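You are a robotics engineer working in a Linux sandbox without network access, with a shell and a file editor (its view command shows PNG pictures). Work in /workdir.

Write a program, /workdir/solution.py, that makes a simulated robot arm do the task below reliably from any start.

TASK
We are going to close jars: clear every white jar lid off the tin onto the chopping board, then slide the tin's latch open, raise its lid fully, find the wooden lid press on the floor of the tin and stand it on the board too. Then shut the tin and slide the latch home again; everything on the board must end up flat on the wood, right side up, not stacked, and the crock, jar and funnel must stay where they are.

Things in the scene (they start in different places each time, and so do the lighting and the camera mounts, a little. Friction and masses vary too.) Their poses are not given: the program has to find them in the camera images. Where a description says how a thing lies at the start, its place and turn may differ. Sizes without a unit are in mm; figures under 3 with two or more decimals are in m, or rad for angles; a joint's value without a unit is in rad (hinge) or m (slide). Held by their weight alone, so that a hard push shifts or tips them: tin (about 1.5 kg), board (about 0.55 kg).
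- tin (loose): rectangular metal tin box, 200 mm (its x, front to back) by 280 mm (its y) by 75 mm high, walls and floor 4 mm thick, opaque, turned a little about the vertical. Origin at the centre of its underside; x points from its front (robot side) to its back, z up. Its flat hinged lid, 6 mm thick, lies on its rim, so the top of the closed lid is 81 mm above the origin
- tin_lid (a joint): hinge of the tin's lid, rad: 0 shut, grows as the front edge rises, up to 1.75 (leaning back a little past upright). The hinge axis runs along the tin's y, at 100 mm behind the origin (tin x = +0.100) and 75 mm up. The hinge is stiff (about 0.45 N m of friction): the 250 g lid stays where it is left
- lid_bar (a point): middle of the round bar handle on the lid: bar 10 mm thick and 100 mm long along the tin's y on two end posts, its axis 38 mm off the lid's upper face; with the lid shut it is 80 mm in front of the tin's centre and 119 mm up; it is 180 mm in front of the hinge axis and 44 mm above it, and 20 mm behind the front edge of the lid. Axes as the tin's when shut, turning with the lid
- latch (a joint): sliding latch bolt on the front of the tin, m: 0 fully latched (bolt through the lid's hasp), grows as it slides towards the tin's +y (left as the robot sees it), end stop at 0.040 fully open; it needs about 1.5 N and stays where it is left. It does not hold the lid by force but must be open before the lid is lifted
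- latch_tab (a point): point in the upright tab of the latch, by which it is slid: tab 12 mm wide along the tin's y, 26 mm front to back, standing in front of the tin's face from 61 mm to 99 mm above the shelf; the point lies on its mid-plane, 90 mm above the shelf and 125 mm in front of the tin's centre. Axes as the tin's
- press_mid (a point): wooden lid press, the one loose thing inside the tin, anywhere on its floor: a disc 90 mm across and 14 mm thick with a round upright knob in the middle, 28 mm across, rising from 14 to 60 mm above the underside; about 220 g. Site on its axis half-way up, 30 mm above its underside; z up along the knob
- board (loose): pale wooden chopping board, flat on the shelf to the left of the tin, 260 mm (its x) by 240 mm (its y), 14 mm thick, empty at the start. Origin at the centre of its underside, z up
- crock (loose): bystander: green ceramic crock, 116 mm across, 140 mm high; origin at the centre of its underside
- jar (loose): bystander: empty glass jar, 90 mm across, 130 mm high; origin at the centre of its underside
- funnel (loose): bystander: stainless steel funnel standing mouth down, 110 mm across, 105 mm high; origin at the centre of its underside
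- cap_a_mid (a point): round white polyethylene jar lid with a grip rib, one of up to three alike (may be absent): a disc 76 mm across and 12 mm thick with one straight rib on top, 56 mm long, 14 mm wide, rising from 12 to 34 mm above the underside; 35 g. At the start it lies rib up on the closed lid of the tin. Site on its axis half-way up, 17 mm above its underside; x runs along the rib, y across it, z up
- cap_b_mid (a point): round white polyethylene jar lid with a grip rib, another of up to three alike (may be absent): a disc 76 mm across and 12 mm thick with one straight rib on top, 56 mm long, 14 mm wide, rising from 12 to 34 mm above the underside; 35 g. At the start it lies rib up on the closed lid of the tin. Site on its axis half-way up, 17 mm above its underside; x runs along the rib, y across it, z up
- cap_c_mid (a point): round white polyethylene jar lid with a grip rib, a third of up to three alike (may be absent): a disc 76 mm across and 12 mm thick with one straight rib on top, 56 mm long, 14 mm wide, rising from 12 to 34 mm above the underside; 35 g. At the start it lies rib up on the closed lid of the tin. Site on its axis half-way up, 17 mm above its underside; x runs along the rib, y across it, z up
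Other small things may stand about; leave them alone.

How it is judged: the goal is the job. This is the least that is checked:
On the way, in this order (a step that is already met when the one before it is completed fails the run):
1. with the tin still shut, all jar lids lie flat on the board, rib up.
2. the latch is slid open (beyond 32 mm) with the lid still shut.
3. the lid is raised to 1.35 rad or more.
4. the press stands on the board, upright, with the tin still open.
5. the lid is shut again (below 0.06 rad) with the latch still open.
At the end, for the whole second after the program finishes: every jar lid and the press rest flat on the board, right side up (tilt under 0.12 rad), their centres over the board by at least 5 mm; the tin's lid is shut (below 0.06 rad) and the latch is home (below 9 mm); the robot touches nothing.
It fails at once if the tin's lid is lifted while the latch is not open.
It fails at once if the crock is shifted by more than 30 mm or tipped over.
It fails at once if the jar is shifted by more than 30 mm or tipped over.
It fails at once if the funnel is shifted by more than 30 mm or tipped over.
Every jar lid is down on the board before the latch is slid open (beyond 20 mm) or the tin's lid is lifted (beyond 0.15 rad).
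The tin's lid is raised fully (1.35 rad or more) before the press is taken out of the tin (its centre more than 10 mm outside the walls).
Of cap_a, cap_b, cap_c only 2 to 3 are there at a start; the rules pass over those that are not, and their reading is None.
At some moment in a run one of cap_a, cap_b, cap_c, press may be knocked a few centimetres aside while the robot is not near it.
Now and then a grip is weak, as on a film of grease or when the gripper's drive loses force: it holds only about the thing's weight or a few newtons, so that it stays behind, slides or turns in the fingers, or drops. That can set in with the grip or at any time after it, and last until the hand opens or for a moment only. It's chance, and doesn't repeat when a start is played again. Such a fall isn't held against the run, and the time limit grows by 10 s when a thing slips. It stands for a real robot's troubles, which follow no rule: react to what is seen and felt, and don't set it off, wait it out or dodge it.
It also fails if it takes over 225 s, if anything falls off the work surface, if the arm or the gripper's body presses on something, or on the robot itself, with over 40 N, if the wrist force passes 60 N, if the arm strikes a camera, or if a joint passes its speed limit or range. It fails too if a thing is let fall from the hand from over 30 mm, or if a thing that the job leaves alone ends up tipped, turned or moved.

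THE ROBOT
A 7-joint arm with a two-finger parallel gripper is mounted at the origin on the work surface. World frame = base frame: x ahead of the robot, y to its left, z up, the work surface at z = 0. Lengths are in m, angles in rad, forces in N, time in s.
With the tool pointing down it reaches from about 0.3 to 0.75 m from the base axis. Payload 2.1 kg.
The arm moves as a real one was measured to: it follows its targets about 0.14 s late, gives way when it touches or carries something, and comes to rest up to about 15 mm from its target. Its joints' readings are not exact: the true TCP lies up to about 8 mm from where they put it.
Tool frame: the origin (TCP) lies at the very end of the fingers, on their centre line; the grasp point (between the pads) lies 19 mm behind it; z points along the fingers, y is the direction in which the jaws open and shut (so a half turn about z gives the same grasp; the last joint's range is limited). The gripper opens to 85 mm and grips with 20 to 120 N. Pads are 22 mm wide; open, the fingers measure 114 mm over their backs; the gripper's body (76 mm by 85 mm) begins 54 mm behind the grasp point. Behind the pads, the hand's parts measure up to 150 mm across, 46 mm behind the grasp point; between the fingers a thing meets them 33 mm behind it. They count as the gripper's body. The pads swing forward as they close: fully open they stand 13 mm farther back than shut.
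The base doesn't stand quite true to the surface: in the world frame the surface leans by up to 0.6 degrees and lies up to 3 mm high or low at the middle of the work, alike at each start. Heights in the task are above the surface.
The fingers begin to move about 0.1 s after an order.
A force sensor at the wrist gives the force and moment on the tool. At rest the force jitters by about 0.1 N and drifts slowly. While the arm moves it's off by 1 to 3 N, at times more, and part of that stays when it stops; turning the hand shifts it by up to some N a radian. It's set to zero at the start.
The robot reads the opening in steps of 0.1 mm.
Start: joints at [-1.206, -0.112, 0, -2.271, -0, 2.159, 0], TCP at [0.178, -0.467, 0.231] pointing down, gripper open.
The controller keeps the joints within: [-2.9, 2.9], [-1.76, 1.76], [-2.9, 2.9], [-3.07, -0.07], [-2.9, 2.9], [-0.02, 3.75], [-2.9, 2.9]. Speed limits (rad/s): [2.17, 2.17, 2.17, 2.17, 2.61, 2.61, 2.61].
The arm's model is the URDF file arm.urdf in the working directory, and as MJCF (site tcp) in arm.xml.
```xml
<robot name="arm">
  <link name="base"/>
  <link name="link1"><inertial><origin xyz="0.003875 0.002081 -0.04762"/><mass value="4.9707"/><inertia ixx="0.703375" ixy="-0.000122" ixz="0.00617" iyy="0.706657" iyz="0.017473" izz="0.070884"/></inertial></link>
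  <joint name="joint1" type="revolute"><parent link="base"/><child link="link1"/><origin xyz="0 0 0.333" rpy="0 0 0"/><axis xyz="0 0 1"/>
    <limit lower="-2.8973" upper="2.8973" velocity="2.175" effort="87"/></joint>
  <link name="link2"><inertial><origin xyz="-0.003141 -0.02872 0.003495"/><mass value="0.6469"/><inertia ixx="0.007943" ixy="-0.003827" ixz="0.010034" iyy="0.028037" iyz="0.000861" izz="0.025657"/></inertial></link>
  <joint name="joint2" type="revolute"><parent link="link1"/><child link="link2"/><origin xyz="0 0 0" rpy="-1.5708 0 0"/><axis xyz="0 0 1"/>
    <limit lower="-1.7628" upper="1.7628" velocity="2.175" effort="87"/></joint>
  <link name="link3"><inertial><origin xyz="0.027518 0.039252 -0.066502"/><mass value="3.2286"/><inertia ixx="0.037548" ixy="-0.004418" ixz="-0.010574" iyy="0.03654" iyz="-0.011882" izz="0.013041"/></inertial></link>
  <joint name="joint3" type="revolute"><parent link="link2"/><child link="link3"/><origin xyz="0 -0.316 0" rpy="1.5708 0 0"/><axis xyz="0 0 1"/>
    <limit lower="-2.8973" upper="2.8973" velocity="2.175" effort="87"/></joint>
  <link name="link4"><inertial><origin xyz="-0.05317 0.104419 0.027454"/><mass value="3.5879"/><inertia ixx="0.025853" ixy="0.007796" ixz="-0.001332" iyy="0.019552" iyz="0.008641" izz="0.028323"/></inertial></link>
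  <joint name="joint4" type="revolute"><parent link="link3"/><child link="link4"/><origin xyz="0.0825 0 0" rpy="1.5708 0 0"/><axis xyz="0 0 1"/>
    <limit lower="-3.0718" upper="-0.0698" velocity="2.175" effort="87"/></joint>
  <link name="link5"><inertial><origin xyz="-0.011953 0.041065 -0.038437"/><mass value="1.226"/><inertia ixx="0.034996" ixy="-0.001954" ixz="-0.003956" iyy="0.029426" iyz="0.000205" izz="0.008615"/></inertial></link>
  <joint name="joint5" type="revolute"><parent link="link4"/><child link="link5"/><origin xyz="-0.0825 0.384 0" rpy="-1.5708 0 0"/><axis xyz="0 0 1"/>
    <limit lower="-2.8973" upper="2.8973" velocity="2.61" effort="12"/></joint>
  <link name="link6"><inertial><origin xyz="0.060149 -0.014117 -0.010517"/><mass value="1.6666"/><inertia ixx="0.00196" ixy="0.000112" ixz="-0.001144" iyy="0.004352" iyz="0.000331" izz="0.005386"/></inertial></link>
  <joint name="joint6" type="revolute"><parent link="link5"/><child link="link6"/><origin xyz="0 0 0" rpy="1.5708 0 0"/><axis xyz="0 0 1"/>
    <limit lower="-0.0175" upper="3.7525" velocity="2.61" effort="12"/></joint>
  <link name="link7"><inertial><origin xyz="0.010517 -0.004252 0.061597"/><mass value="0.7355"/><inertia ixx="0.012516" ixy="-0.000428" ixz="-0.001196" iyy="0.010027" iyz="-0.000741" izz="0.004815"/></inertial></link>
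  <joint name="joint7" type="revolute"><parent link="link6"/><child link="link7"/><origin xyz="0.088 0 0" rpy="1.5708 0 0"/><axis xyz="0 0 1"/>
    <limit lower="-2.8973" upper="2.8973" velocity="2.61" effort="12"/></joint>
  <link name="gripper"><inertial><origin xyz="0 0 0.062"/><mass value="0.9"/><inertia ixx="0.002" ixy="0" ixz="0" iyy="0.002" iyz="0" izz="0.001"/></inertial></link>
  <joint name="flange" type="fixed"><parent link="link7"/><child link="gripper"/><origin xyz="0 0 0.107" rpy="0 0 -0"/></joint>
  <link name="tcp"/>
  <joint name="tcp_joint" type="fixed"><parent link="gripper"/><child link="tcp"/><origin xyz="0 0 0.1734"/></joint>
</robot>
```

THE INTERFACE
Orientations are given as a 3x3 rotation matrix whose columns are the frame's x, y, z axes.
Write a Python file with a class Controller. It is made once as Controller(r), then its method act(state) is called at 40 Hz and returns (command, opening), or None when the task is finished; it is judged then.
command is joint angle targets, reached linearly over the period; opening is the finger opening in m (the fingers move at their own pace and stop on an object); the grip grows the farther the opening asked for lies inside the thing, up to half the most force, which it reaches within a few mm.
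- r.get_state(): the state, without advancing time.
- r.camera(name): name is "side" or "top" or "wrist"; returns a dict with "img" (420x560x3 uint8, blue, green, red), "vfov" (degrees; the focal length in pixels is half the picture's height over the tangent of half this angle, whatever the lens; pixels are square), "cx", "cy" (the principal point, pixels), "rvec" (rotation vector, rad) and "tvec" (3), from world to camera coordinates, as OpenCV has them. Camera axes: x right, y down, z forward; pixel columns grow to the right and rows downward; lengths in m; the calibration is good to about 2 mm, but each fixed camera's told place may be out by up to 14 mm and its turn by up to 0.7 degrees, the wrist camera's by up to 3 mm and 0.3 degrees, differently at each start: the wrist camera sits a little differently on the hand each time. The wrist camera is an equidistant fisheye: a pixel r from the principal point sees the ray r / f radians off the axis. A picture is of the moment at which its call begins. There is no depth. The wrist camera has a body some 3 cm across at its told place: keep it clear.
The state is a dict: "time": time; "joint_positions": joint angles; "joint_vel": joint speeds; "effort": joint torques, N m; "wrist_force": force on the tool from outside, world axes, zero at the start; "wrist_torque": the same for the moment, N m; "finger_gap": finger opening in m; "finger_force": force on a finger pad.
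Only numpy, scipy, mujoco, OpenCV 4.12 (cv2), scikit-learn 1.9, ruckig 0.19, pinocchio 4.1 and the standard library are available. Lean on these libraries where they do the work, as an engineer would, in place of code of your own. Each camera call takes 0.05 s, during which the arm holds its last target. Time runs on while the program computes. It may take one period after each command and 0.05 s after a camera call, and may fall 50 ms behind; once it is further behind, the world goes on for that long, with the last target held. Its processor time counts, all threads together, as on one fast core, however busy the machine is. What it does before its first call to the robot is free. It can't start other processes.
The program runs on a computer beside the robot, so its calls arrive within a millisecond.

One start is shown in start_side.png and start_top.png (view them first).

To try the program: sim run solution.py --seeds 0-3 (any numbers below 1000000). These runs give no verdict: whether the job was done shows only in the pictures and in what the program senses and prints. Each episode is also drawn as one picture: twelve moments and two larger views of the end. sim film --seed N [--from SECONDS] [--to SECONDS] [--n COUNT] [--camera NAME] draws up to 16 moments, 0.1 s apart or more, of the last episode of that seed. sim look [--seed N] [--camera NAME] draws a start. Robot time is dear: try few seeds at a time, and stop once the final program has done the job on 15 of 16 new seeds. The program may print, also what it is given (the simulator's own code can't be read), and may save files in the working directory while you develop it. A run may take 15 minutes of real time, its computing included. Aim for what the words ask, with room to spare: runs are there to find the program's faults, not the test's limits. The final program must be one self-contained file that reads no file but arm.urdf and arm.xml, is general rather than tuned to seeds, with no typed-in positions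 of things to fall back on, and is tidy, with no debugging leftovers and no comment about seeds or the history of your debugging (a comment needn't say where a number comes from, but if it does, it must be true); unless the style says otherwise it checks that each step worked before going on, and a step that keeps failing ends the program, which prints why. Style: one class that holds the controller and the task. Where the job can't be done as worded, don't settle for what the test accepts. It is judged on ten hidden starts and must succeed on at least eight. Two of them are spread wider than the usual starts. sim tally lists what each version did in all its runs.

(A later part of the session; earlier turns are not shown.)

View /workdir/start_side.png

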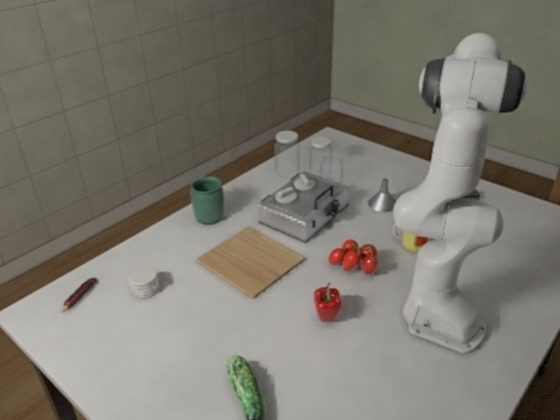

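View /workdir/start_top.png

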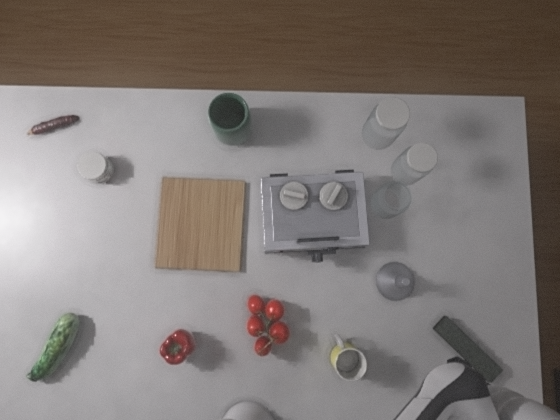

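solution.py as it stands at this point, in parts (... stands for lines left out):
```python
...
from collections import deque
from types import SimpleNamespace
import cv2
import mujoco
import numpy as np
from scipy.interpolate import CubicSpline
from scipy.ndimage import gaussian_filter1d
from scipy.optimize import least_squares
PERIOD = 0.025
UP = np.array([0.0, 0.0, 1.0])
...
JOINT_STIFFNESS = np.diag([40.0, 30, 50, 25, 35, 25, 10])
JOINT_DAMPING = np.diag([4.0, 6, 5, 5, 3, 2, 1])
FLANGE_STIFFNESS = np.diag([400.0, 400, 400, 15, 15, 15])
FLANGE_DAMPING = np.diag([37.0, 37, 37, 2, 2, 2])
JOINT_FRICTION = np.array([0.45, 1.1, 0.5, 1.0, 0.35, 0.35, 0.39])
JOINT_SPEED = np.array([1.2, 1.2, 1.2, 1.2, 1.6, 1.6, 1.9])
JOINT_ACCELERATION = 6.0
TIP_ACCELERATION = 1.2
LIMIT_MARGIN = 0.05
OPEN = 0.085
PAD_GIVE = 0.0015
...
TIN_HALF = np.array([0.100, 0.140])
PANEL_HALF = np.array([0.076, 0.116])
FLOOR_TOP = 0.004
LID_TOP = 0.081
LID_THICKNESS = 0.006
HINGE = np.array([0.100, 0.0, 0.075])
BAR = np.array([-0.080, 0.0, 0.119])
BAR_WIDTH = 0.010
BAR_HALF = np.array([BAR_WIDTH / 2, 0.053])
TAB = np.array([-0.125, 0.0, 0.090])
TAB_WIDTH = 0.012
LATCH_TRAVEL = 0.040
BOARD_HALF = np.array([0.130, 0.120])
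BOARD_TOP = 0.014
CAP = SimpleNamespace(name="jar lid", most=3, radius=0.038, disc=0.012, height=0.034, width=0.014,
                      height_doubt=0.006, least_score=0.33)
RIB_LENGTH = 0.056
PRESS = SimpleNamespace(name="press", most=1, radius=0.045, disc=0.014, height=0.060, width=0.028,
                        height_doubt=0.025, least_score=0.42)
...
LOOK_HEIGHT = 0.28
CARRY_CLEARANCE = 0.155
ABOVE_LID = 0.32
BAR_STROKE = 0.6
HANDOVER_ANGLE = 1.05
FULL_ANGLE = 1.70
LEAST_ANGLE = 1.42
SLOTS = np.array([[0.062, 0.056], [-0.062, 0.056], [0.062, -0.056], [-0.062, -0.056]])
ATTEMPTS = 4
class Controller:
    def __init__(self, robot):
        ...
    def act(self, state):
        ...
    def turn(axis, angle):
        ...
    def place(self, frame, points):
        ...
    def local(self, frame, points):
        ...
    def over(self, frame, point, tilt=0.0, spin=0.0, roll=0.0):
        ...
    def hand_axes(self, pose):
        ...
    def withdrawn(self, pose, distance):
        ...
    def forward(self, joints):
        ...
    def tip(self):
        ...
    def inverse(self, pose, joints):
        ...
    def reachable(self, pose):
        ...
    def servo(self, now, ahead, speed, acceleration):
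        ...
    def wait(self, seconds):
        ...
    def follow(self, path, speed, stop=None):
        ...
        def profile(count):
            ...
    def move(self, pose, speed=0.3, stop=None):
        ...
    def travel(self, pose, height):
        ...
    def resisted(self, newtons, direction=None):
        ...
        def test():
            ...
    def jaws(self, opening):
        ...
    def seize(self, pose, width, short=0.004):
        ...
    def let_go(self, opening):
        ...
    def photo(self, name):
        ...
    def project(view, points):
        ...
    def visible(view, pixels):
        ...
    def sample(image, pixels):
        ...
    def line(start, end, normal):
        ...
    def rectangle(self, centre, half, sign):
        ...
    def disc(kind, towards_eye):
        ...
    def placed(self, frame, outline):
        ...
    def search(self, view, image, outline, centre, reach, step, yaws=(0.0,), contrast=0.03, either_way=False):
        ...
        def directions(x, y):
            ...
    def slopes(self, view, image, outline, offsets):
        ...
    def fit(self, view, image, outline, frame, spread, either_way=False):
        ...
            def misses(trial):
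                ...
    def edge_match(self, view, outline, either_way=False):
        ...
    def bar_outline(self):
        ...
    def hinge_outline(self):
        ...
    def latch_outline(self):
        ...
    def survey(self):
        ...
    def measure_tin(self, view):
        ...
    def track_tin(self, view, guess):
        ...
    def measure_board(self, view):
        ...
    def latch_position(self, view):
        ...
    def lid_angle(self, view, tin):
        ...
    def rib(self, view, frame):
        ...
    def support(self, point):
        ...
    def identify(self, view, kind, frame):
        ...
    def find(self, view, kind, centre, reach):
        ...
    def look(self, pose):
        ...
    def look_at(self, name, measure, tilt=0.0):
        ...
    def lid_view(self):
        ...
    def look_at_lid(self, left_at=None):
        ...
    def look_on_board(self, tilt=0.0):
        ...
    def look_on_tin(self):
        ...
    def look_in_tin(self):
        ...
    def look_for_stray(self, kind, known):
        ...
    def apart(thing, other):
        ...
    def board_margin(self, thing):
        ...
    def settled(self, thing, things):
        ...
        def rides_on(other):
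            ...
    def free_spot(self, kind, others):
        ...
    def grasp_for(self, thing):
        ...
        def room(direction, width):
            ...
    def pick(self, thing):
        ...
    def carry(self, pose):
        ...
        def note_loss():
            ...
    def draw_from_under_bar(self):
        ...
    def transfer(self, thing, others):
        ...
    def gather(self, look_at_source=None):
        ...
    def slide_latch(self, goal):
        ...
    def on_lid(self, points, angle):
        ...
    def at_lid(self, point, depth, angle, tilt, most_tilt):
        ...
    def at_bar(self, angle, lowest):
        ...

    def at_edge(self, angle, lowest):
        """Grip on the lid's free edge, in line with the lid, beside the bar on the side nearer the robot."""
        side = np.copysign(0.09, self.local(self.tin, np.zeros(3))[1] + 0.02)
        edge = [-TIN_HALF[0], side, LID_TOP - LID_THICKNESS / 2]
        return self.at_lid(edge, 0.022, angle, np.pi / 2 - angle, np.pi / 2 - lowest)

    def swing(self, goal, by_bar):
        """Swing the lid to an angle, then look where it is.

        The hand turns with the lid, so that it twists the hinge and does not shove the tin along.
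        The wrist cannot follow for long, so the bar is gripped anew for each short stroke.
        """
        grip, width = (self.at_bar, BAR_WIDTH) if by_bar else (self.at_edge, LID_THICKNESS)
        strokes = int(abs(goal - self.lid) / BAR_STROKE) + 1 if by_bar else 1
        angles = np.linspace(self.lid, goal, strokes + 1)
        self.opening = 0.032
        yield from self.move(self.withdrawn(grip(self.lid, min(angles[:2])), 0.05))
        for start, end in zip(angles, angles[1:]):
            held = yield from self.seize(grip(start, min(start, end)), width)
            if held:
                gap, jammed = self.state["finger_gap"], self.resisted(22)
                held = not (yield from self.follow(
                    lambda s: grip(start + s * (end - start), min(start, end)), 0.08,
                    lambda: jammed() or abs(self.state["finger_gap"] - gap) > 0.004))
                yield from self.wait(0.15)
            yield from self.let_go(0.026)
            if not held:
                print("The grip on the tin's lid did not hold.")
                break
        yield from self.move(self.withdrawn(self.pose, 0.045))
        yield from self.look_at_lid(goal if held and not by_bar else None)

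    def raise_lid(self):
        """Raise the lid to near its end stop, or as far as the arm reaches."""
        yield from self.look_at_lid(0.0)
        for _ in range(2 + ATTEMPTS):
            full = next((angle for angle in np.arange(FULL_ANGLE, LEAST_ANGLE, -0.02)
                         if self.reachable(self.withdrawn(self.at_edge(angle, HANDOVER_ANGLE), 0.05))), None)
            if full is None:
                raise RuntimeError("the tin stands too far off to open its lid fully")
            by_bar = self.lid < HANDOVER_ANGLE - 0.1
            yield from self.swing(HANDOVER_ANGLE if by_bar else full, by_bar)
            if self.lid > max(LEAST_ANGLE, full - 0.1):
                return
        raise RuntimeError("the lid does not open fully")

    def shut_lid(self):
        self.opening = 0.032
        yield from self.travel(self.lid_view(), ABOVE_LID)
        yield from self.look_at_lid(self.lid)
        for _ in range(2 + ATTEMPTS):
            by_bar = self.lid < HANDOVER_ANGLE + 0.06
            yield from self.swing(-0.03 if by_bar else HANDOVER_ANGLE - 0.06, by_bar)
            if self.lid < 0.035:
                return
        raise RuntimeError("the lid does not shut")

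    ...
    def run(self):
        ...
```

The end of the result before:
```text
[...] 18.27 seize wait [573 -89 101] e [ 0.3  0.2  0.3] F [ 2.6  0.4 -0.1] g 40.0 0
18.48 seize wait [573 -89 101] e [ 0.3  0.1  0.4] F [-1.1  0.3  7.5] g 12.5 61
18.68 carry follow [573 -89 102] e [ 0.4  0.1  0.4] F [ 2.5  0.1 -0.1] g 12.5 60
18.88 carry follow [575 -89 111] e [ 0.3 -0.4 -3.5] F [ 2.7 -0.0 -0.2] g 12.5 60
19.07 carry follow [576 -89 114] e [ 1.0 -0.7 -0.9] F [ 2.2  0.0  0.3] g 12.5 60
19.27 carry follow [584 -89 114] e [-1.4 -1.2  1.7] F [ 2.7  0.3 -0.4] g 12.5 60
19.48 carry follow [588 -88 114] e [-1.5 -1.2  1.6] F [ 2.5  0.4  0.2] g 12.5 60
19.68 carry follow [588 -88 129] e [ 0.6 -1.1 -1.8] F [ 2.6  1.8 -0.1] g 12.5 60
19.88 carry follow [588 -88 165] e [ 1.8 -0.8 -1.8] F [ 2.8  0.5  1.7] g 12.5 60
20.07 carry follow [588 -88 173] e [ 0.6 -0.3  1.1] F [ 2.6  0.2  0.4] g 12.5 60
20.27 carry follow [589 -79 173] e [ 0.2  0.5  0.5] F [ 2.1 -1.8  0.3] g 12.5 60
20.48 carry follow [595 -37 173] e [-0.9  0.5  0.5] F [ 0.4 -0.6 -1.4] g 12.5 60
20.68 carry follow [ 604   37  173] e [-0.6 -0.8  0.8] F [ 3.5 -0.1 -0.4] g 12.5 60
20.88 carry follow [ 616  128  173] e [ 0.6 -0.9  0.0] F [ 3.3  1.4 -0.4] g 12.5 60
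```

```bash
cd /workdir; python3 - <<'E'
exec(open('dev/ed.py').read())
import re
s=''.join(l for l in s.splitlines(True) if not re.search(r'self\.dbg|print\("latch"|print\("lid seen"',l))
rep('''    def swing(self''','''    def full_angle(self):
        """The angle near the hinge's end stop, or else the largest, at which the lid's edge is in reach."""
        for angle in np.arange(FULL_ANGLE, LEAST_ANGLE, -0.01):
            if self.reachable(self.withdrawn(self.at_edge(angle, HANDOVER_ANGLE), 0.05)):
                return angle
        raise RuntimeError("the tin stands too far off to reach its open lid")

    def swing(self''')
cut("        strokes = int(","        for start, end in zip",'''        # A lid that leans back out of reach is caught with wider jaws.
        first = self.lid if by_bar else min(self.lid, self.full_angle())
        self.opening = min(OPEN, 0.032 + 4 * TIN_HALF[0] * (self.lid - first))
        strokes = int(abs(goal - first) / BAR_STROKE) + 1 if by_bar else 1
        angles = np.linspace(first, goal, strokes + 1)
        yield from self.move(self.withdrawn(grip(first, min(angles[:2])), 0.05))
''')
cut("    def raise_lid","    def shut_lid",'''    def raise_lid(self):
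        yield from self.look_at_lid(0.0)
        for _ in range(2 + ATTEMPTS):
            by_bar = self.lid < HANDOVER_ANGLE - 0.1
            yield from self.swing(HANDOVER_ANGLE if by_bar else self.full_angle(), by_bar)
            if self.lid > max(LEAST_ANGLE, self.full_angle() - 0.1):
                return
        raise RuntimeError("the lid does not open fully")

''')
save()
E
cat solution.py; awk 'length>120' solution.py
```

```text
"""Clear the jar lids off the tin, take the lid press out of it, and shut and latch it again.

The task is a generator that yields one command per control period. A pose of the hand is
(x, y, z, heading, tilt, spin, roll): the fingers point down, swung towards `heading` by `tilt` and
to its left by `roll`, and turned about their own axis by `spin`; with no spin the jaws close
across the heading.
The top camera says roughly where things are; all that is touched is measured by the wrist camera.
"""
from collections import deque
from types import SimpleNamespace

import cv2
import mujoco
import numpy as np
from scipy.interpolate import CubicSpline
from scipy.ndimage import gaussian_filter1d
from scipy.optimize import least_squares

PERIOD = 0.025
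UP = np.array([0.0, 0.0, 1.0])

# The arm, as a spring and damper on each joint and on the flange, with dry friction in the joints.
JOINT_STIFFNESS = np.diag([40.0, 30, 50, 25, 35, 25, 10])
JOINT_DAMPING = np.diag([4.0, 6, 5, 5, 3, 2, 1])
FLANGE_STIFFNESS = np.diag([400.0, 400, 400, 15, 15, 15])
FLANGE_DAMPING = np.diag([37.0, 37, 37, 2, 2, 2])
JOINT_FRICTION = np.array([0.45, 1.1, 0.5, 1.0, 0.35, 0.35, 0.39])
JOINT_SPEED = np.array([1.2, 1.2, 1.2, 1.2, 1.6, 1.6, 1.9])
JOINT_ACCELERATION = 6.0
TIP_ACCELERATION = 1.2
LIMIT_MARGIN = 0.05
OPEN = 0.085
PAD_GIVE = 0.0015

# The things, in their own frames.
TIN_HALF = np.array([0.100, 0.140])
PANEL_HALF = np.array([0.076, 0.116])
FLOOR_TOP = 0.004
LID_TOP = 0.081
LID_THICKNESS = 0.006
HINGE = np.array([0.100, 0.0, 0.075])
BAR = np.array([-0.080, 0.0, 0.119])
BAR_WIDTH = 0.010
BAR_HALF = np.array([BAR_WIDTH / 2, 0.053])
TAB = np.array([-0.125, 0.0, 0.090])
TAB_WIDTH = 0.012
LATCH_TRAVEL = 0.040
BOARD_HALF = np.array([0.130, 0.120])
BOARD_TOP = 0.014
CAP = SimpleNamespace(name="jar lid", most=3, radius=0.038, disc=0.012, height=0.034, width=0.014,
                      height_doubt=0.006, least_score=0.33)
RIB_LENGTH = 0.056
PRESS = SimpleNamespace(name="press", most=1, radius=0.045, disc=0.014, height=0.060, width=0.028,
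                        height_doubt=0.025, least_score=0.42)

# The job. Heights are those of the fingertips.
LOOK_HEIGHT = 0.28
CARRY_CLEARANCE = 0.155
ABOVE_LID = 0.32
BAR_STROKE = 0.6
HANDOVER_ANGLE = 1.05
FULL_ANGLE = 1.70
LEAST_ANGLE = 1.42
SLOTS = np.array([[0.062, 0.056], [-0.062, 0.056], [0.062, -0.056], [-0.062, -0.056]])
ATTEMPTS = 4


class Controller:
    def __init__(self, robot):
        cv2.setNumThreads(1)
        self.robot = robot
        self.model = mujoco.MjModel.from_xml_path("arm.xml")
        self.data = mujoco.MjData(self.model)
        self.state = None
        self.opening = OPEN
        self.pose = None
        self.joints = None
        self.trim = np.zeros(7)
        self.yielding = False
        self.forces = deque(maxlen=4)
        self.tin = None
        self.tin_from_afar = None
        self.board = None
        self.latch = 0.0
        self.lid = 0.0
        self.expected = {CAP.name: 2, PRESS.name: 0}
        self.lost_at = None
        self.unconfirmed = None
        self.task = self.run()

    def act(self, state):
        self.state = state
        self.forces.append(np.asarray(state["wrist_force"]))
        return next(self.task, None)

    # ------------------------------------------------------------------ geometry

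    @staticmethod
    def turn(axis, angle):
        return cv2.Rodrigues(np.eye(3)["xyz".index(axis)] * float(angle))[0]

    def place(self, frame, points):
        """World coordinates of points given in a level frame (x, y, z, yaw)."""
        return frame[:3] + np.asarray(points) @ self.turn("z", frame[3]).T

    def local(self, frame, points):
        return (np.asarray(points) - frame[:3]) @ self.turn("z", frame[3])

    def over(self, frame, point, tilt=0.0, spin=0.0, roll=0.0):
        """Hand pose at a point of a level frame, heading along the frame's x."""
        return np.r_[self.place(frame, point), frame[3], tilt, spin, roll]

    def hand_axes(self, pose):
        heading, tilt, spin, roll = pose[3:]
        return (self.turn("z", heading) @ self.turn("y", -tilt) @ self.turn("x", roll)
                @ self.turn("z", spin) @ np.diag([1, -1, -1]))

    def withdrawn(self, pose, distance):
        """A hand pose moved back along the fingers."""
        return np.r_[pose[:3] - distance * self.hand_axes(pose)[:, 2], pose[3:]]

    # ------------------------------------------------------------------ motion

    def forward(self, joints):
        self.data.qpos[:] = joints
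        mujoco.mj_kinematics(self.model, self.data)
        mujoco.mj_comPos(self.model, self.data)
        return self.data.site_xpos[0].copy(), self.data.site_xmat[0].reshape(3, 3).copy()

    def tip(self):
        return self.forward(self.state["joint_positions"])[0]

    def inverse(self, pose, joints):
        """Joint angles for a pose, near the given ones, with upper arm and forearm twisted least."""
        wanted = self.hand_axes(pose)
        low, high = self.model.jnt_range.T
        jacobian = np.zeros((8, 7))
        jacobian[6, 2] = jacobian[7, 4] = 0.01
        for _ in range(40):
            position, axes = self.forward(joints)
            mujoco.mj_jacSite(self.model, self.data, jacobian[:3], jacobian[3:6], 0)
            twist = cv2.Rodrigues(wanted @ axes.T)[0].ravel()
            error = np.r_[pose[:3] - position, twist, -jacobian[6:] @ joints]
            step = np.linalg.solve(jacobian.T @ jacobian + 1e-5 * np.eye(7), jacobian.T @ error)
            size = np.abs(step).max()
            joints = np.clip(joints + step * min(1.0, 0.2 / (size + 1e-12)),
                             low + LIMIT_MARGIN, high - LIMIT_MARGIN)
            if size < 1e-4:
                break
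        if np.linalg.norm(error[:3]) > 0.003 or np.linalg.norm(twist) > 0.02:
            raise RuntimeError(f"the pose {np.round(pose, 3)} is out of reach")
        return joints

    def reachable(self, pose):
        """Whether the arm takes a pose with room to spare at the elbow."""
        try:
            return -2.98 < self.inverse(pose, self.joints)[3] < -0.85
        except RuntimeError:
            return False

    def servo(self, now, ahead, speed, acceleration):
        """Command that keeps the soft arm on its reference: feedforward plus PI feedback."""
        joints = np.asarray(self.state["joint_positions"])
        self.forward(joints)
        jacobian = np.zeros((6, 7))
        mujoco.mj_jacBody(self.model, self.data, jacobian[:3], jacobian[3:], self.model.nbody - 1)
        stiffness = JOINT_STIFFNESS + jacobian.T @ FLANGE_STIFFNESS @ jacobian
        damping = JOINT_DAMPING + jacobian.T @ FLANGE_DAMPING @ jacobian
        inertial = np.zeros(7)
        mujoco.mj_forward(self.model, self.data)
        mujoco.mj_mulM(self.model, self.data, inertial, acceleration)
        error = now - joints
        moving = np.tanh(speed / 0.02)
        friction = JOINT_FRICTION * (0.8 * moving + 0.5 * (1 - abs(moving)) * np.tanh(error / 0.003))
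        if not self.yielding:
            self.trim = np.clip(self.trim + 4.0 * PERIOD * error, -0.05, 0.05)
        torque = inertial + damping @ speed + friction
        command = ahead + np.linalg.solve(stiffness, torque) + error + self.trim
        low, high = self.model.jnt_range.T
        return np.clip(command, low + 0.02, high - 0.02), self.opening

    def wait(self, seconds):
        for _ in range(round(seconds / PERIOD)):
            yield self.servo(self.joints, self.joints, np.zeros(7), np.zeros(7))

    def follow(self, path, speed, stop=None):
        """Run through path(0..1) at about a mean speed; True if stop() ended the move early."""
        knots = np.linspace(0, 1, 17)
        poses = np.array([path(s) for s in knots])
        route = [self.joints]
        for pose in poses[1:]:
            route.append(self.inverse(pose, route[-1]))
        spline = CubicSpline(knots, route)
        length = np.linalg.norm(np.diff(poses[:, :3], axis=0), axis=1).sum()

        def profile(count):
            u = np.clip(np.arange(count + 4) / count, 0, 1)
            return 10 * u**3 - 15 * u**4 + 6 * u**5

        trial = spline(profile(50))
        seconds = max(0.4, length / speed, np.sqrt(5.8 * length / TIP_ACCELERATION),
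                      50 * (abs(np.diff(trial, axis=0)) / JOINT_SPEED).max(),
                      50 * np.sqrt(abs(np.diff(trial, 2, axis=0)).max() / JOINT_ACCELERATION))
        count = int(np.ceil(seconds / PERIOD))
        progress = profile(count)
        joints = spline(progress)
        speeds = np.gradient(joints, PERIOD, axis=0)
        accelerations = np.gradient(speeds, PERIOD, axis=0)
        for i in range(count + 1):
            self.pose, self.joints = path(progress[i]), joints[i]
            if stop is not None and stop():
                return True
            yield self.servo(joints[i], joints[i + 2], speeds[i + 2], accelerations[i + 2])
        return False

    def move(self, pose, speed=0.3, stop=None):
        start, end = self.pose, np.asarray(pose, float)
        return (yield from self.follow(lambda s: start + s * (end - start), speed, stop))

    def travel(self, pose, height):
        """Go to a pose, first rising to a height if the hand is below it."""
        if self.pose[2] < height - 0.005:
            yield from self.move(np.r_[self.pose[:2], height, self.pose[3:]])
        if pose[2] < height - 0.005:
            yield from self.move(np.r_[pose[:2], height, pose[3:]])
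        yield from self.move(pose)

    def resisted(self, newtons, direction=None):
        """A test for the wrist force having changed by so much, overall or against a direction."""
        baseline = np.mean(self.forces, 0)

        def test():
            change = np.mean(self.forces, 0) - baseline
            return (np.linalg.norm(change) if direction is None else -change @ direction) > newtons
        return test

    def jaws(self, opening):
        """Set the opening and wait for the fingers to stop; the gap they stopped at."""
        self.opening = opening
        yield from self.wait(0.25)
        for _ in range(20):
            before = self.state["finger_gap"]
            yield from self.wait(0.1)
            if abs(self.state["finger_gap"] - before) < 0.0003:
                break
        return self.state["finger_gap"]

    def seize(self, pose, width, short=0.004):
        """Move in gently and, unless stopped further short, close; whether something of this width is held."""
        blocked = yield from self.move(pose, 0.07, self.resisted(9))
        self.yielding = True
        if blocked and np.linalg.norm(self.tip() - pose[:3]) > short:
            return False
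        return abs((yield from self.jaws(0.0)) + PAD_GIVE - width) < 0.004

    def let_go(self, opening):
        yield from self.jaws(opening)
        self.yielding = False

    # ------------------------------------------------------------------ images

    def photo(self, name):
        """A calibrated view, with a channel for brightness and one for the colour of wood."""
        shot = self.robot.camera(name)
        axes = cv2.Rodrigues(np.asarray(shot["rvec"], float))[0]
        blue, green, red = cv2.split(np.log(shot["img"].astype(np.float32) + 12))
        view = SimpleNamespace(
            axes=axes, eye=-axes.T @ np.asarray(shot["tvec"], float), fisheye=name == "wrist",
            focal=len(blue) / 2 / np.tan(np.radians(shot["vfov"]) / 2),
            centre=np.array([shot["cx"], shot["cy"]]), light=(2 * blue + green) / 3,
            brown=red - blue, red=red - green, last_row=len(blue) - 3)
        if view.fisheye:
            tip, hand = self.forward(self.state["joint_positions"])
            swing = 0.013 * (self.state["finger_gap"] / OPEN) ** 3
            view.last_row = self.project(view, tip - hand @ [0.011, 0, swing])[1] - 5
        return view

    @staticmethod
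    def project(view, points):
        ray = (points - view.eye) @ view.axes.T
        if view.fisheye:
            off_axis = np.hypot(ray[..., 0], ray[..., 1]) + 1e-9
            scale = np.arctan2(off_axis, ray[..., 2]) / off_axis
        else:
            scale = 1 / ray[..., 2]
        return view.centre + view.focal * scale[..., None] * ray[..., :2]

    @staticmethod
    def visible(view, pixels):
        """Which pixels lie in the picture and clear of the fingers."""
        return ((pixels >= 2) & (pixels <= [view.light.shape[1] - 3, view.last_row])).all(-1)

    @staticmethod
    def sample(image, pixels):
        flat = pixels.reshape(len(pixels), -1, 2).astype(np.float32)
        values = cv2.remap(image, flat, None, cv2.INTER_LINEAR, borderMode=cv2.BORDER_REPLICATE)
        return values.reshape(pixels.shape[:-1])

    # An outline is an array of rows (point, normal, tangent); normals point to the brighter side.

    @staticmethod
    def line(start, end, normal):
        start, end = np.asarray(start, float), np.asarray(end, float)
        length = np.linalg.norm(end - start)
        count = max(2, round(length / 0.004))
        shares = (np.arange(count) + 0.5) / count
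        return np.array([[start + s * (end - start), normal, (end - start) / length] for s in shares])

    def rectangle(self, centre, half, sign):
        """Level rectangle that is darker (sign 1) or brighter (sign -1) than its surroundings."""
        corners = centre + np.array([[1, 1, 0], [-1, 1, 0], [-1, -1, 0], [1, -1, 0]]) * [*half, 0]
        normals = sign * np.array([[0, 1, 0], [-1, 0, 0], [0, -1, 0], [1, 0, 0]])
        return np.vstack([self.line(corners[i], corners[(i + 1) % 4], normals[i]) for i in range(4)])

    @staticmethod
    def disc(kind, towards_eye):
        """Silhouette of a bright disc: its lower edge on the near side, its upper on the far side."""
        angles = np.linspace(0, 2 * np.pi, 72, endpoint=False)
        outward = np.c_[np.cos(angles), np.sin(angles), 0 * angles]
        near = outward @ towards_eye > kind.radius
        points = kind.radius * outward + np.where(near, 0.001, kind.disc - 0.001)[:, None] * UP
        return np.stack([points, -outward, np.cross(UP, outward)], 1)

    def placed(self, frame, outline):
        """An outline in the world. Two more numbers in the frame tip it about its x and y."""
        axes = self.turn("z", frame[3])
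        if len(frame) > 4:
            axes = axes @ cv2.Rodrigues(np.r_[frame[4:], 0.0])[0]
        outline = outline @ axes.T
        outline[:, 0] += frame[:3]
        return outline

    def search(self, view, image, outline, centre, reach, step, yaws=(0.0,), contrast=0.03, either_way=False):
        """Slide and turn an outline over a level plane; frames of the best places, with scores."""
        level = centre[2] + np.median(outline[:, 0, 2])
        span = int(np.ceil(reach / step))
        half = int(1.2 * np.hypot(*outline[:, 0, :2].T).max() / step) + 8
        ticks = step * np.arange(-span - half, span + half + 1)
        grid = np.stack(np.meshgrid(centre[0] + ticks, centre[1] + ticks, [level], indexing="ij"), -1)
< truncated lines 340-642 >
...n = [self.local(self.board, other.frame[:3])[:2] for other in others]
        slots = list(SLOTS if kind is CAP else SLOTS[::-1])
        for point in taken[:len(slots) - 1]:
            slots.pop(int(np.argmin(np.linalg.norm(slots - point, axis=1))))
        spots = np.mgrid[-0.09:0.091:0.004, -0.08:0.081:0.004].reshape(2, -1).T
        world = self.place(self.board, np.c_[spots, np.full(len(spots), BOARD_TOP)])
        distance = np.hypot(*world[:, :2].T)
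        cost = np.linalg.norm(spots - slots[0], axis=1) + 10 * abs(distance - np.clip(distance, 0.42, 0.73))
        for other, point in zip(others, taken):
            gap = np.linalg.norm(spots - point, axis=1) - kind.radius - other.kind.radius
            cost += 5 * np.maximum(0, 0.022 - gap) + 100 * np.maximum(0, 0.008 - gap)
        return world[cost.argmin()]

    def grasp_for(self, thing):
        """Hand pose that grips a thing by its rib or knob, and the width gripped."""
        frame = thing.frame
        x, y, z = self.local(self.tin, frame[:3])
        if thing.kind is PRESS:
            # Turn the jaws away from a side wall, and lean the hand away from the open lid.
            swivel = np.sign(y) * np.interp(abs(y), [0.07, 0.085], [0, 0.7]) * (abs(y) < TIN_HALF[1])
            hasp = self.on_lid([-TIN_HALF[0], 0, 0.045], self.lid)[0]
            under_lid = self.lid > 1 and abs(y) < TIN_HALF[1] + 0.09
            tilt = np.clip(np.arctan2(x + 0.1 - hasp, 0.23) / np.cos(swivel), 0, 0.42) * under_lid
            return np.r_[frame[:3] + 0.039 * UP, self.tin[3] + swivel, tilt, 0.0, 0.0], PRESS.width

        def room(direction, width):
            """Clearance of the hand from the bar, for a jar lid on the tin, or else from the tin."""
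            centre, half, back = (BAR[:2], BAR_HALF, width / 2 + 0.028) if z > 0.06 else (0, TIN_HALF, 0.07)
            hand = [[along, across, 0] for along in (-0.016, 0.016) for across in np.linspace(-back, back, 15)]
            hand = self.local(self.tin, self.place(np.r_[frame[:3], direction], hand))
            return (abs(hand[:, :2] - centre) - half).max(1).min()

        endways = room(frame[3], CAP.width) < min(0.0, room(frame[3] + np.pi / 2, RIB_LENGTH))
        heading = np.arctan2(frame[1], frame[0])
        spin = (frame[3] + endways * np.pi / 2 - heading + np.pi / 2) % np.pi - np.pi / 2
        return np.r_[frame[:3] + 0.018 * UP, heading, 0.0, spin, 0.0], RIB_LENGTH if endways else CAP.width

    def pick(self, thing):
        """Look at a thing once more from close by and grip it; the grip's height on it, or None."""
        grasp, width = self.grasp_for(thing)
        hover = self.withdrawn(grasp, max(0.085, 0.17 - grasp[2]))
        self.opening = width + 0.026
        yield from self.travel(hover, hover[2] if self.lid < 0.2 else ABOVE_LID)
        yield from self.wait(0.25)
        seen = [other for other in self.find(self.photo("wrist"), thing.kind, thing.frame[:3], 0.06)
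                if self.apart(thing, other) < 0.065]
        if seen:
            thing = min(seen, key=lambda other: self.apart(thing, other))
        elif self.unconfirmed is None or self.apart(thing, self.unconfirmed) > 0.01:
            # It may have been knocked away. If the next survey finds it here again, that is trusted.
            self.unconfirmed = thing
            return None
        grasp, width = self.grasp_for(thing)
        grasp[5] = hover[5] + (grasp[5] - hover[5] + np.pi / 2) % np.pi - np.pi / 2
        opening = self.opening = width + (0.026 if width == CAP.width else 0.018)
        yield from self.move(self.withdrawn(grasp, 0.045))
        if (yield from self.seize(grasp, width, 0.012)):
            return grasp[2] - thing.frame[2]
        yield from self.let_go(opening)
        yield from self.move(self.withdrawn(grasp, 0.06))
        return None

    def carry(self, pose):
        """Move with a thing in the hand; whether it is still there. Notes where it was lost."""
        def note_loss():
            if self.lost_at is None and self.state["finger_gap"] < 0.008:
                self.lost_at = self.tip()

        self.yielding = False
        yield from self.move(pose, 0.25, note_loss)
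        return self.state["finger_gap"] > 0.003

    def draw_from_under_bar(self):
        """Take a gripped jar lid backwards if its disc would catch under the bar and lift the tin's lid."""
        x, y, z = self.local(self.tin, self.pose[:3])
        beside = max(0.0, abs(y) - BAR_HALF[1])
        clear = BAR[0] + np.sqrt(max(0.0, (CAP.radius + BAR_WIDTH) ** 2 - beside**2))
        if z > LID_TOP and BAR[0] < x < clear:
            for point in ([x + 0.003, y, z + 0.013], [clear + 0.002, y, z + 0.013]):
                yield from self.carry(np.r_[self.place(self.tin, point), self.pose[3:]])

    def transfer(self, thing, others):
        """Carry a thing to a free spot of the board. Whether it got there is for the next look to tell."""
        grip_height = yield from self.pick(thing)
        if grip_height is None:
            print(f"The {thing.kind.name} was not gripped.")
            return
        self.lost_at = None
        width, tilt, height = self.state["finger_gap"], self.pose[4], CARRY_CLEARANCE + grip_height
        yield from self.draw_from_under_bar()
        held = yield from self.carry(self.withdrawn(self.pose, (height - self.pose[2]) / np.cos(tilt)))
        for attempt in range(ATTEMPTS):
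            spot = self.free_spot(thing.kind, others)
            level, attitude = spot[2] + grip_height, [np.arctan2(spot[1], spot[0]), tilt, 0.0, 0.0]
            tallest = max([CAP.disc] + [other.kind.height for other in others])
            for z in (height, level + tallest + 0.012):
                held = held and (yield from self.carry(np.r_[spot[:2], z, attitude]))
            if held:
                yield from self.wait(0.15)
                self.yielding = True
                yield from self.move(np.r_[spot[:2], level - 0.004, attitude], 0.045, self.resisted(5, -UP))
                yield from self.wait(0.1)
                # An early touch is another thing in the way or, if the spot proves clear, a slide in the fingers.
                if self.tip()[2] - level < (0.022 if attempt else 0.007):
                    yield from self.let_go(width + 0.024)
                    return
                print(f"The {thing.kind.name} touched down too early.")
                held = yield from self.carry(np.r_[spot[:2], height, attitude])
            if not held:
                print(f"The {thing.kind.name} slipped out of the fingers.")
                return
            others = yield from self.look_on_board(tilt=0.12)
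        raise RuntimeError(f"the {thing.kind.name} cannot be set down")

    def gather(self, look_at_source=None):
        """Move things to the board until all that are expected lie well on it and the source is empty."""
        vain_searches = 0
        for _ in range(4 + 2 * ATTEMPTS):
            things = yield from self.look_on_board()
            if look_at_source is not None:
                waiting = yield from look_at_source()
                if any(thing.kind is PRESS for thing in waiting):
                    things = [thing for thing in things if thing.kind is CAP]
                things += waiting
            missing = None
            for kind in (CAP, PRESS):
                count = sum(thing.kind is kind for thing in things)
                self.expected[kind.name] = max(self.expected[kind.name], min(count, kind.most))
                if count < self.expected[kind.name]:
                    missing = kind
            if missing is not None:
                strays = yield from self.look_for_stray(missing, things)
                things += strays
                vain_searches += not strays
                if vain_searches == 3:
                    raise RuntimeError(f"a {missing.name} is nowhere to be seen right side up")
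                if strays and sum(thing.kind is missing for thing in things) == self.expected[missing.name]:
                    missing = None
            loose = [thing for thing in things if not self.settled(thing, things)]
            if loose:
                thing = max(loose, key=lambda thing: thing.frame[1])
                others = [other for other in things if other is not thing and self.board_margin(other) > -0.04]
                yield from self.transfer(thing, others)
            elif missing is None:
                return
        raise RuntimeError("the things could not all be set flat on the board")

    # ------------------------------------------------------------------ latch and lid

    def slide_latch(self, goal):
        """Slide the latch against the end stop at `goal`, until the camera shows it there."""
        for attempt in range(ATTEMPTS + 1):
            view = yield from self.look_at("tin", self.measure_tin)
            self.latch = self.latch_position(view)
            if abs(self.latch - goal) < 0.004:
                return
            if attempt == ATTEMPTS:
                raise RuntimeError("the latch does not slide all the way")
            grasp = self.over(self.tin, TAB + [0, self.latch, -0.007])
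            self.opening = 0.04
            yield from self.move(self.withdrawn(grasp, 0.045))
            if (yield from self.seize(grasp, TAB_WIDTH)):
                # Bearing down on the tab keeps the tin from sliding on the table.
                yield from self.move(self.withdrawn(grasp, -0.005))
                way = np.sign(goal - self.latch)
                yield from self.move(self.over(self.tin, TAB + [0, goal + way * 0.005, -0.012]), 0.03,
                                     self.resisted(6, self.turn("z", self.tin[3]) @ [0, way, 0]))
                yield from self.wait(0.15)
                yield from self.move(np.r_[self.tip(), self.pose[3:]])
            yield from self.let_go(0.04)
            yield from self.move(self.withdrawn(self.pose, 0.06))

    def on_lid(self, points, angle):
        """Where points of the shut lid are, in the tin's frame, with the lid at an angle."""
        return HINGE + (np.asarray(points) - HINGE) @ self.turn("y", angle).T

    def at_lid(self, point, depth, angle, tilt, most_tilt):
        """Hand pose with a point of the lid so deep between jaws that close across the hinge.

        The roll keeps the hand in the arm's own plane where it leans out most, near a singular wrist.
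        """
        x, y, _ = self.local(self.tin, np.zeros(3))
        roll = np.arctan(np.sin(most_tilt) * (point[1] - y) / (point[0] - x))
        pose = self.over(self.tin, self.on_lid(point, angle), tilt, np.pi / 2, roll)
        return self.withdrawn(pose, -depth)

    def at_bar(self, angle, lowest):
        """Grip on the bar, turning with the lid, for a stroke that goes no lower than `lowest`."""
        lean = 0.25 + 0.4 * lowest
        return self.at_lid(BAR, 0.014, angle, lean + lowest - angle, lean)

    def at_edge(self, angle, lowest):
        """Grip on the lid's free edge, in line with the lid, beside the bar on the side nearer the robot."""
        side = np.copysign(0.09, self.local(self.tin, np.zeros(3))[1] + 0.02)
        edge = [-TIN_HALF[0], side, LID_TOP - LID_THICKNESS / 2]
        return self.at_lid(edge, 0.022, angle, np.pi / 2 - angle, np.pi / 2 - lowest)

    def full_angle(self):
        """The angle near the hinge's end stop, or else the largest, at which the lid's edge is in reach."""
        for angle in np.arange(FULL_ANGLE, LEAST_ANGLE, -0.01):
            if self.reachable(self.withdrawn(self.at_edge(angle, HANDOVER_ANGLE), 0.05)):
                return angle
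        raise RuntimeError("the tin stands too far off to reach its open lid")

    def swing(self, goal, by_bar):
        """Swing the lid to an angle, then look where it is.

        The hand turns with the lid, so that it twists the hinge and does not shove the tin along.
        The wrist cannot follow for long, so the bar is gripped anew for each short stroke.
        """
        grip, width = (self.at_bar, BAR_WIDTH) if by_bar else (self.at_edge, LID_THICKNESS)
        # A lid that leans back out of reach is caught with wider jaws.
        first = self.lid if by_bar else min(self.lid, self.full_angle())
        self.opening = min(OPEN, 0.032 + 4 * TIN_HALF[0] * (self.lid - first))
        strokes = int(abs(goal - first) / BAR_STROKE) + 1 if by_bar else 1
        angles = np.linspace(first, goal, strokes + 1)
        yield from self.move(self.withdrawn(grip(first, min(angles[:2])), 0.05))
        for start, end in zip(angles, angles[1:]):
            held = yield from self.seize(grip(start, min(start, end)), width)
            if held:
                gap, jammed = self.state["finger_gap"], self.resisted(22)
                held = not (yield from self.follow(
                    lambda s: grip(start + s * (end - start), min(start, end)), 0.08,
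                    lambda: jammed() or abs(self.state["finger_gap"] - gap) > 0.004))
                yield from self.wait(0.15)
            yield from self.let_go(0.026)
            if not held:
                print("The grip on the tin's lid did not hold.")
                break
        yield from self.move(self.withdrawn(self.pose, 0.045))
        yield from self.look_at_lid(goal if held and not by_bar else None)

    def raise_lid(self):
        yield from self.look_at_lid(0.0)
        for _ in range(2 + ATTEMPTS):
            by_bar = self.lid < HANDOVER_ANGLE - 0.1
            yield from self.swing(HANDOVER_ANGLE if by_bar else self.full_angle(), by_bar)
            if self.lid > max(LEAST_ANGLE, self.full_angle() - 0.1):
                return
        raise RuntimeError("the lid does not open fully")

    def shut_lid(self):
        self.opening = 0.032
        yield from self.travel(self.lid_view(), ABOVE_LID)
        yield from self.look_at_lid(self.lid)
        for _ in range(2 + ATTEMPTS):
            by_bar = self.lid < HANDOVER_ANGLE + 0.06
            yield from self.swing(-0.03 if by_bar else HANDOVER_ANGLE - 0.06, by_bar)
            if self.lid < 0.035:
                return
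        raise RuntimeError("the lid does not shut")

    # ------------------------------------------------------------------ the job

    def run(self):
        self.joints = np.array(self.state["joint_positions"], float)
        position, axes = self.forward(self.joints)
        self.pose = np.r_[position, np.arctan2(axes[1, 0], axes[0, 0]), 0.0, 0.0, 0.0]
        try:
            self.survey()
            yield from self.gather(self.look_on_tin)
            yield from self.slide_latch(LATCH_TRAVEL)
            yield from self.raise_lid()
            self.expected[PRESS.name] = 1
            yield from self.gather(self.look_in_tin)
            yield from self.shut_lid()
            yield from self.slide_latch(0.0)
            yield from self.gather()
            print("Done.")
        except RuntimeError as reason:
            print(f"Stopped: {reason}.")
```

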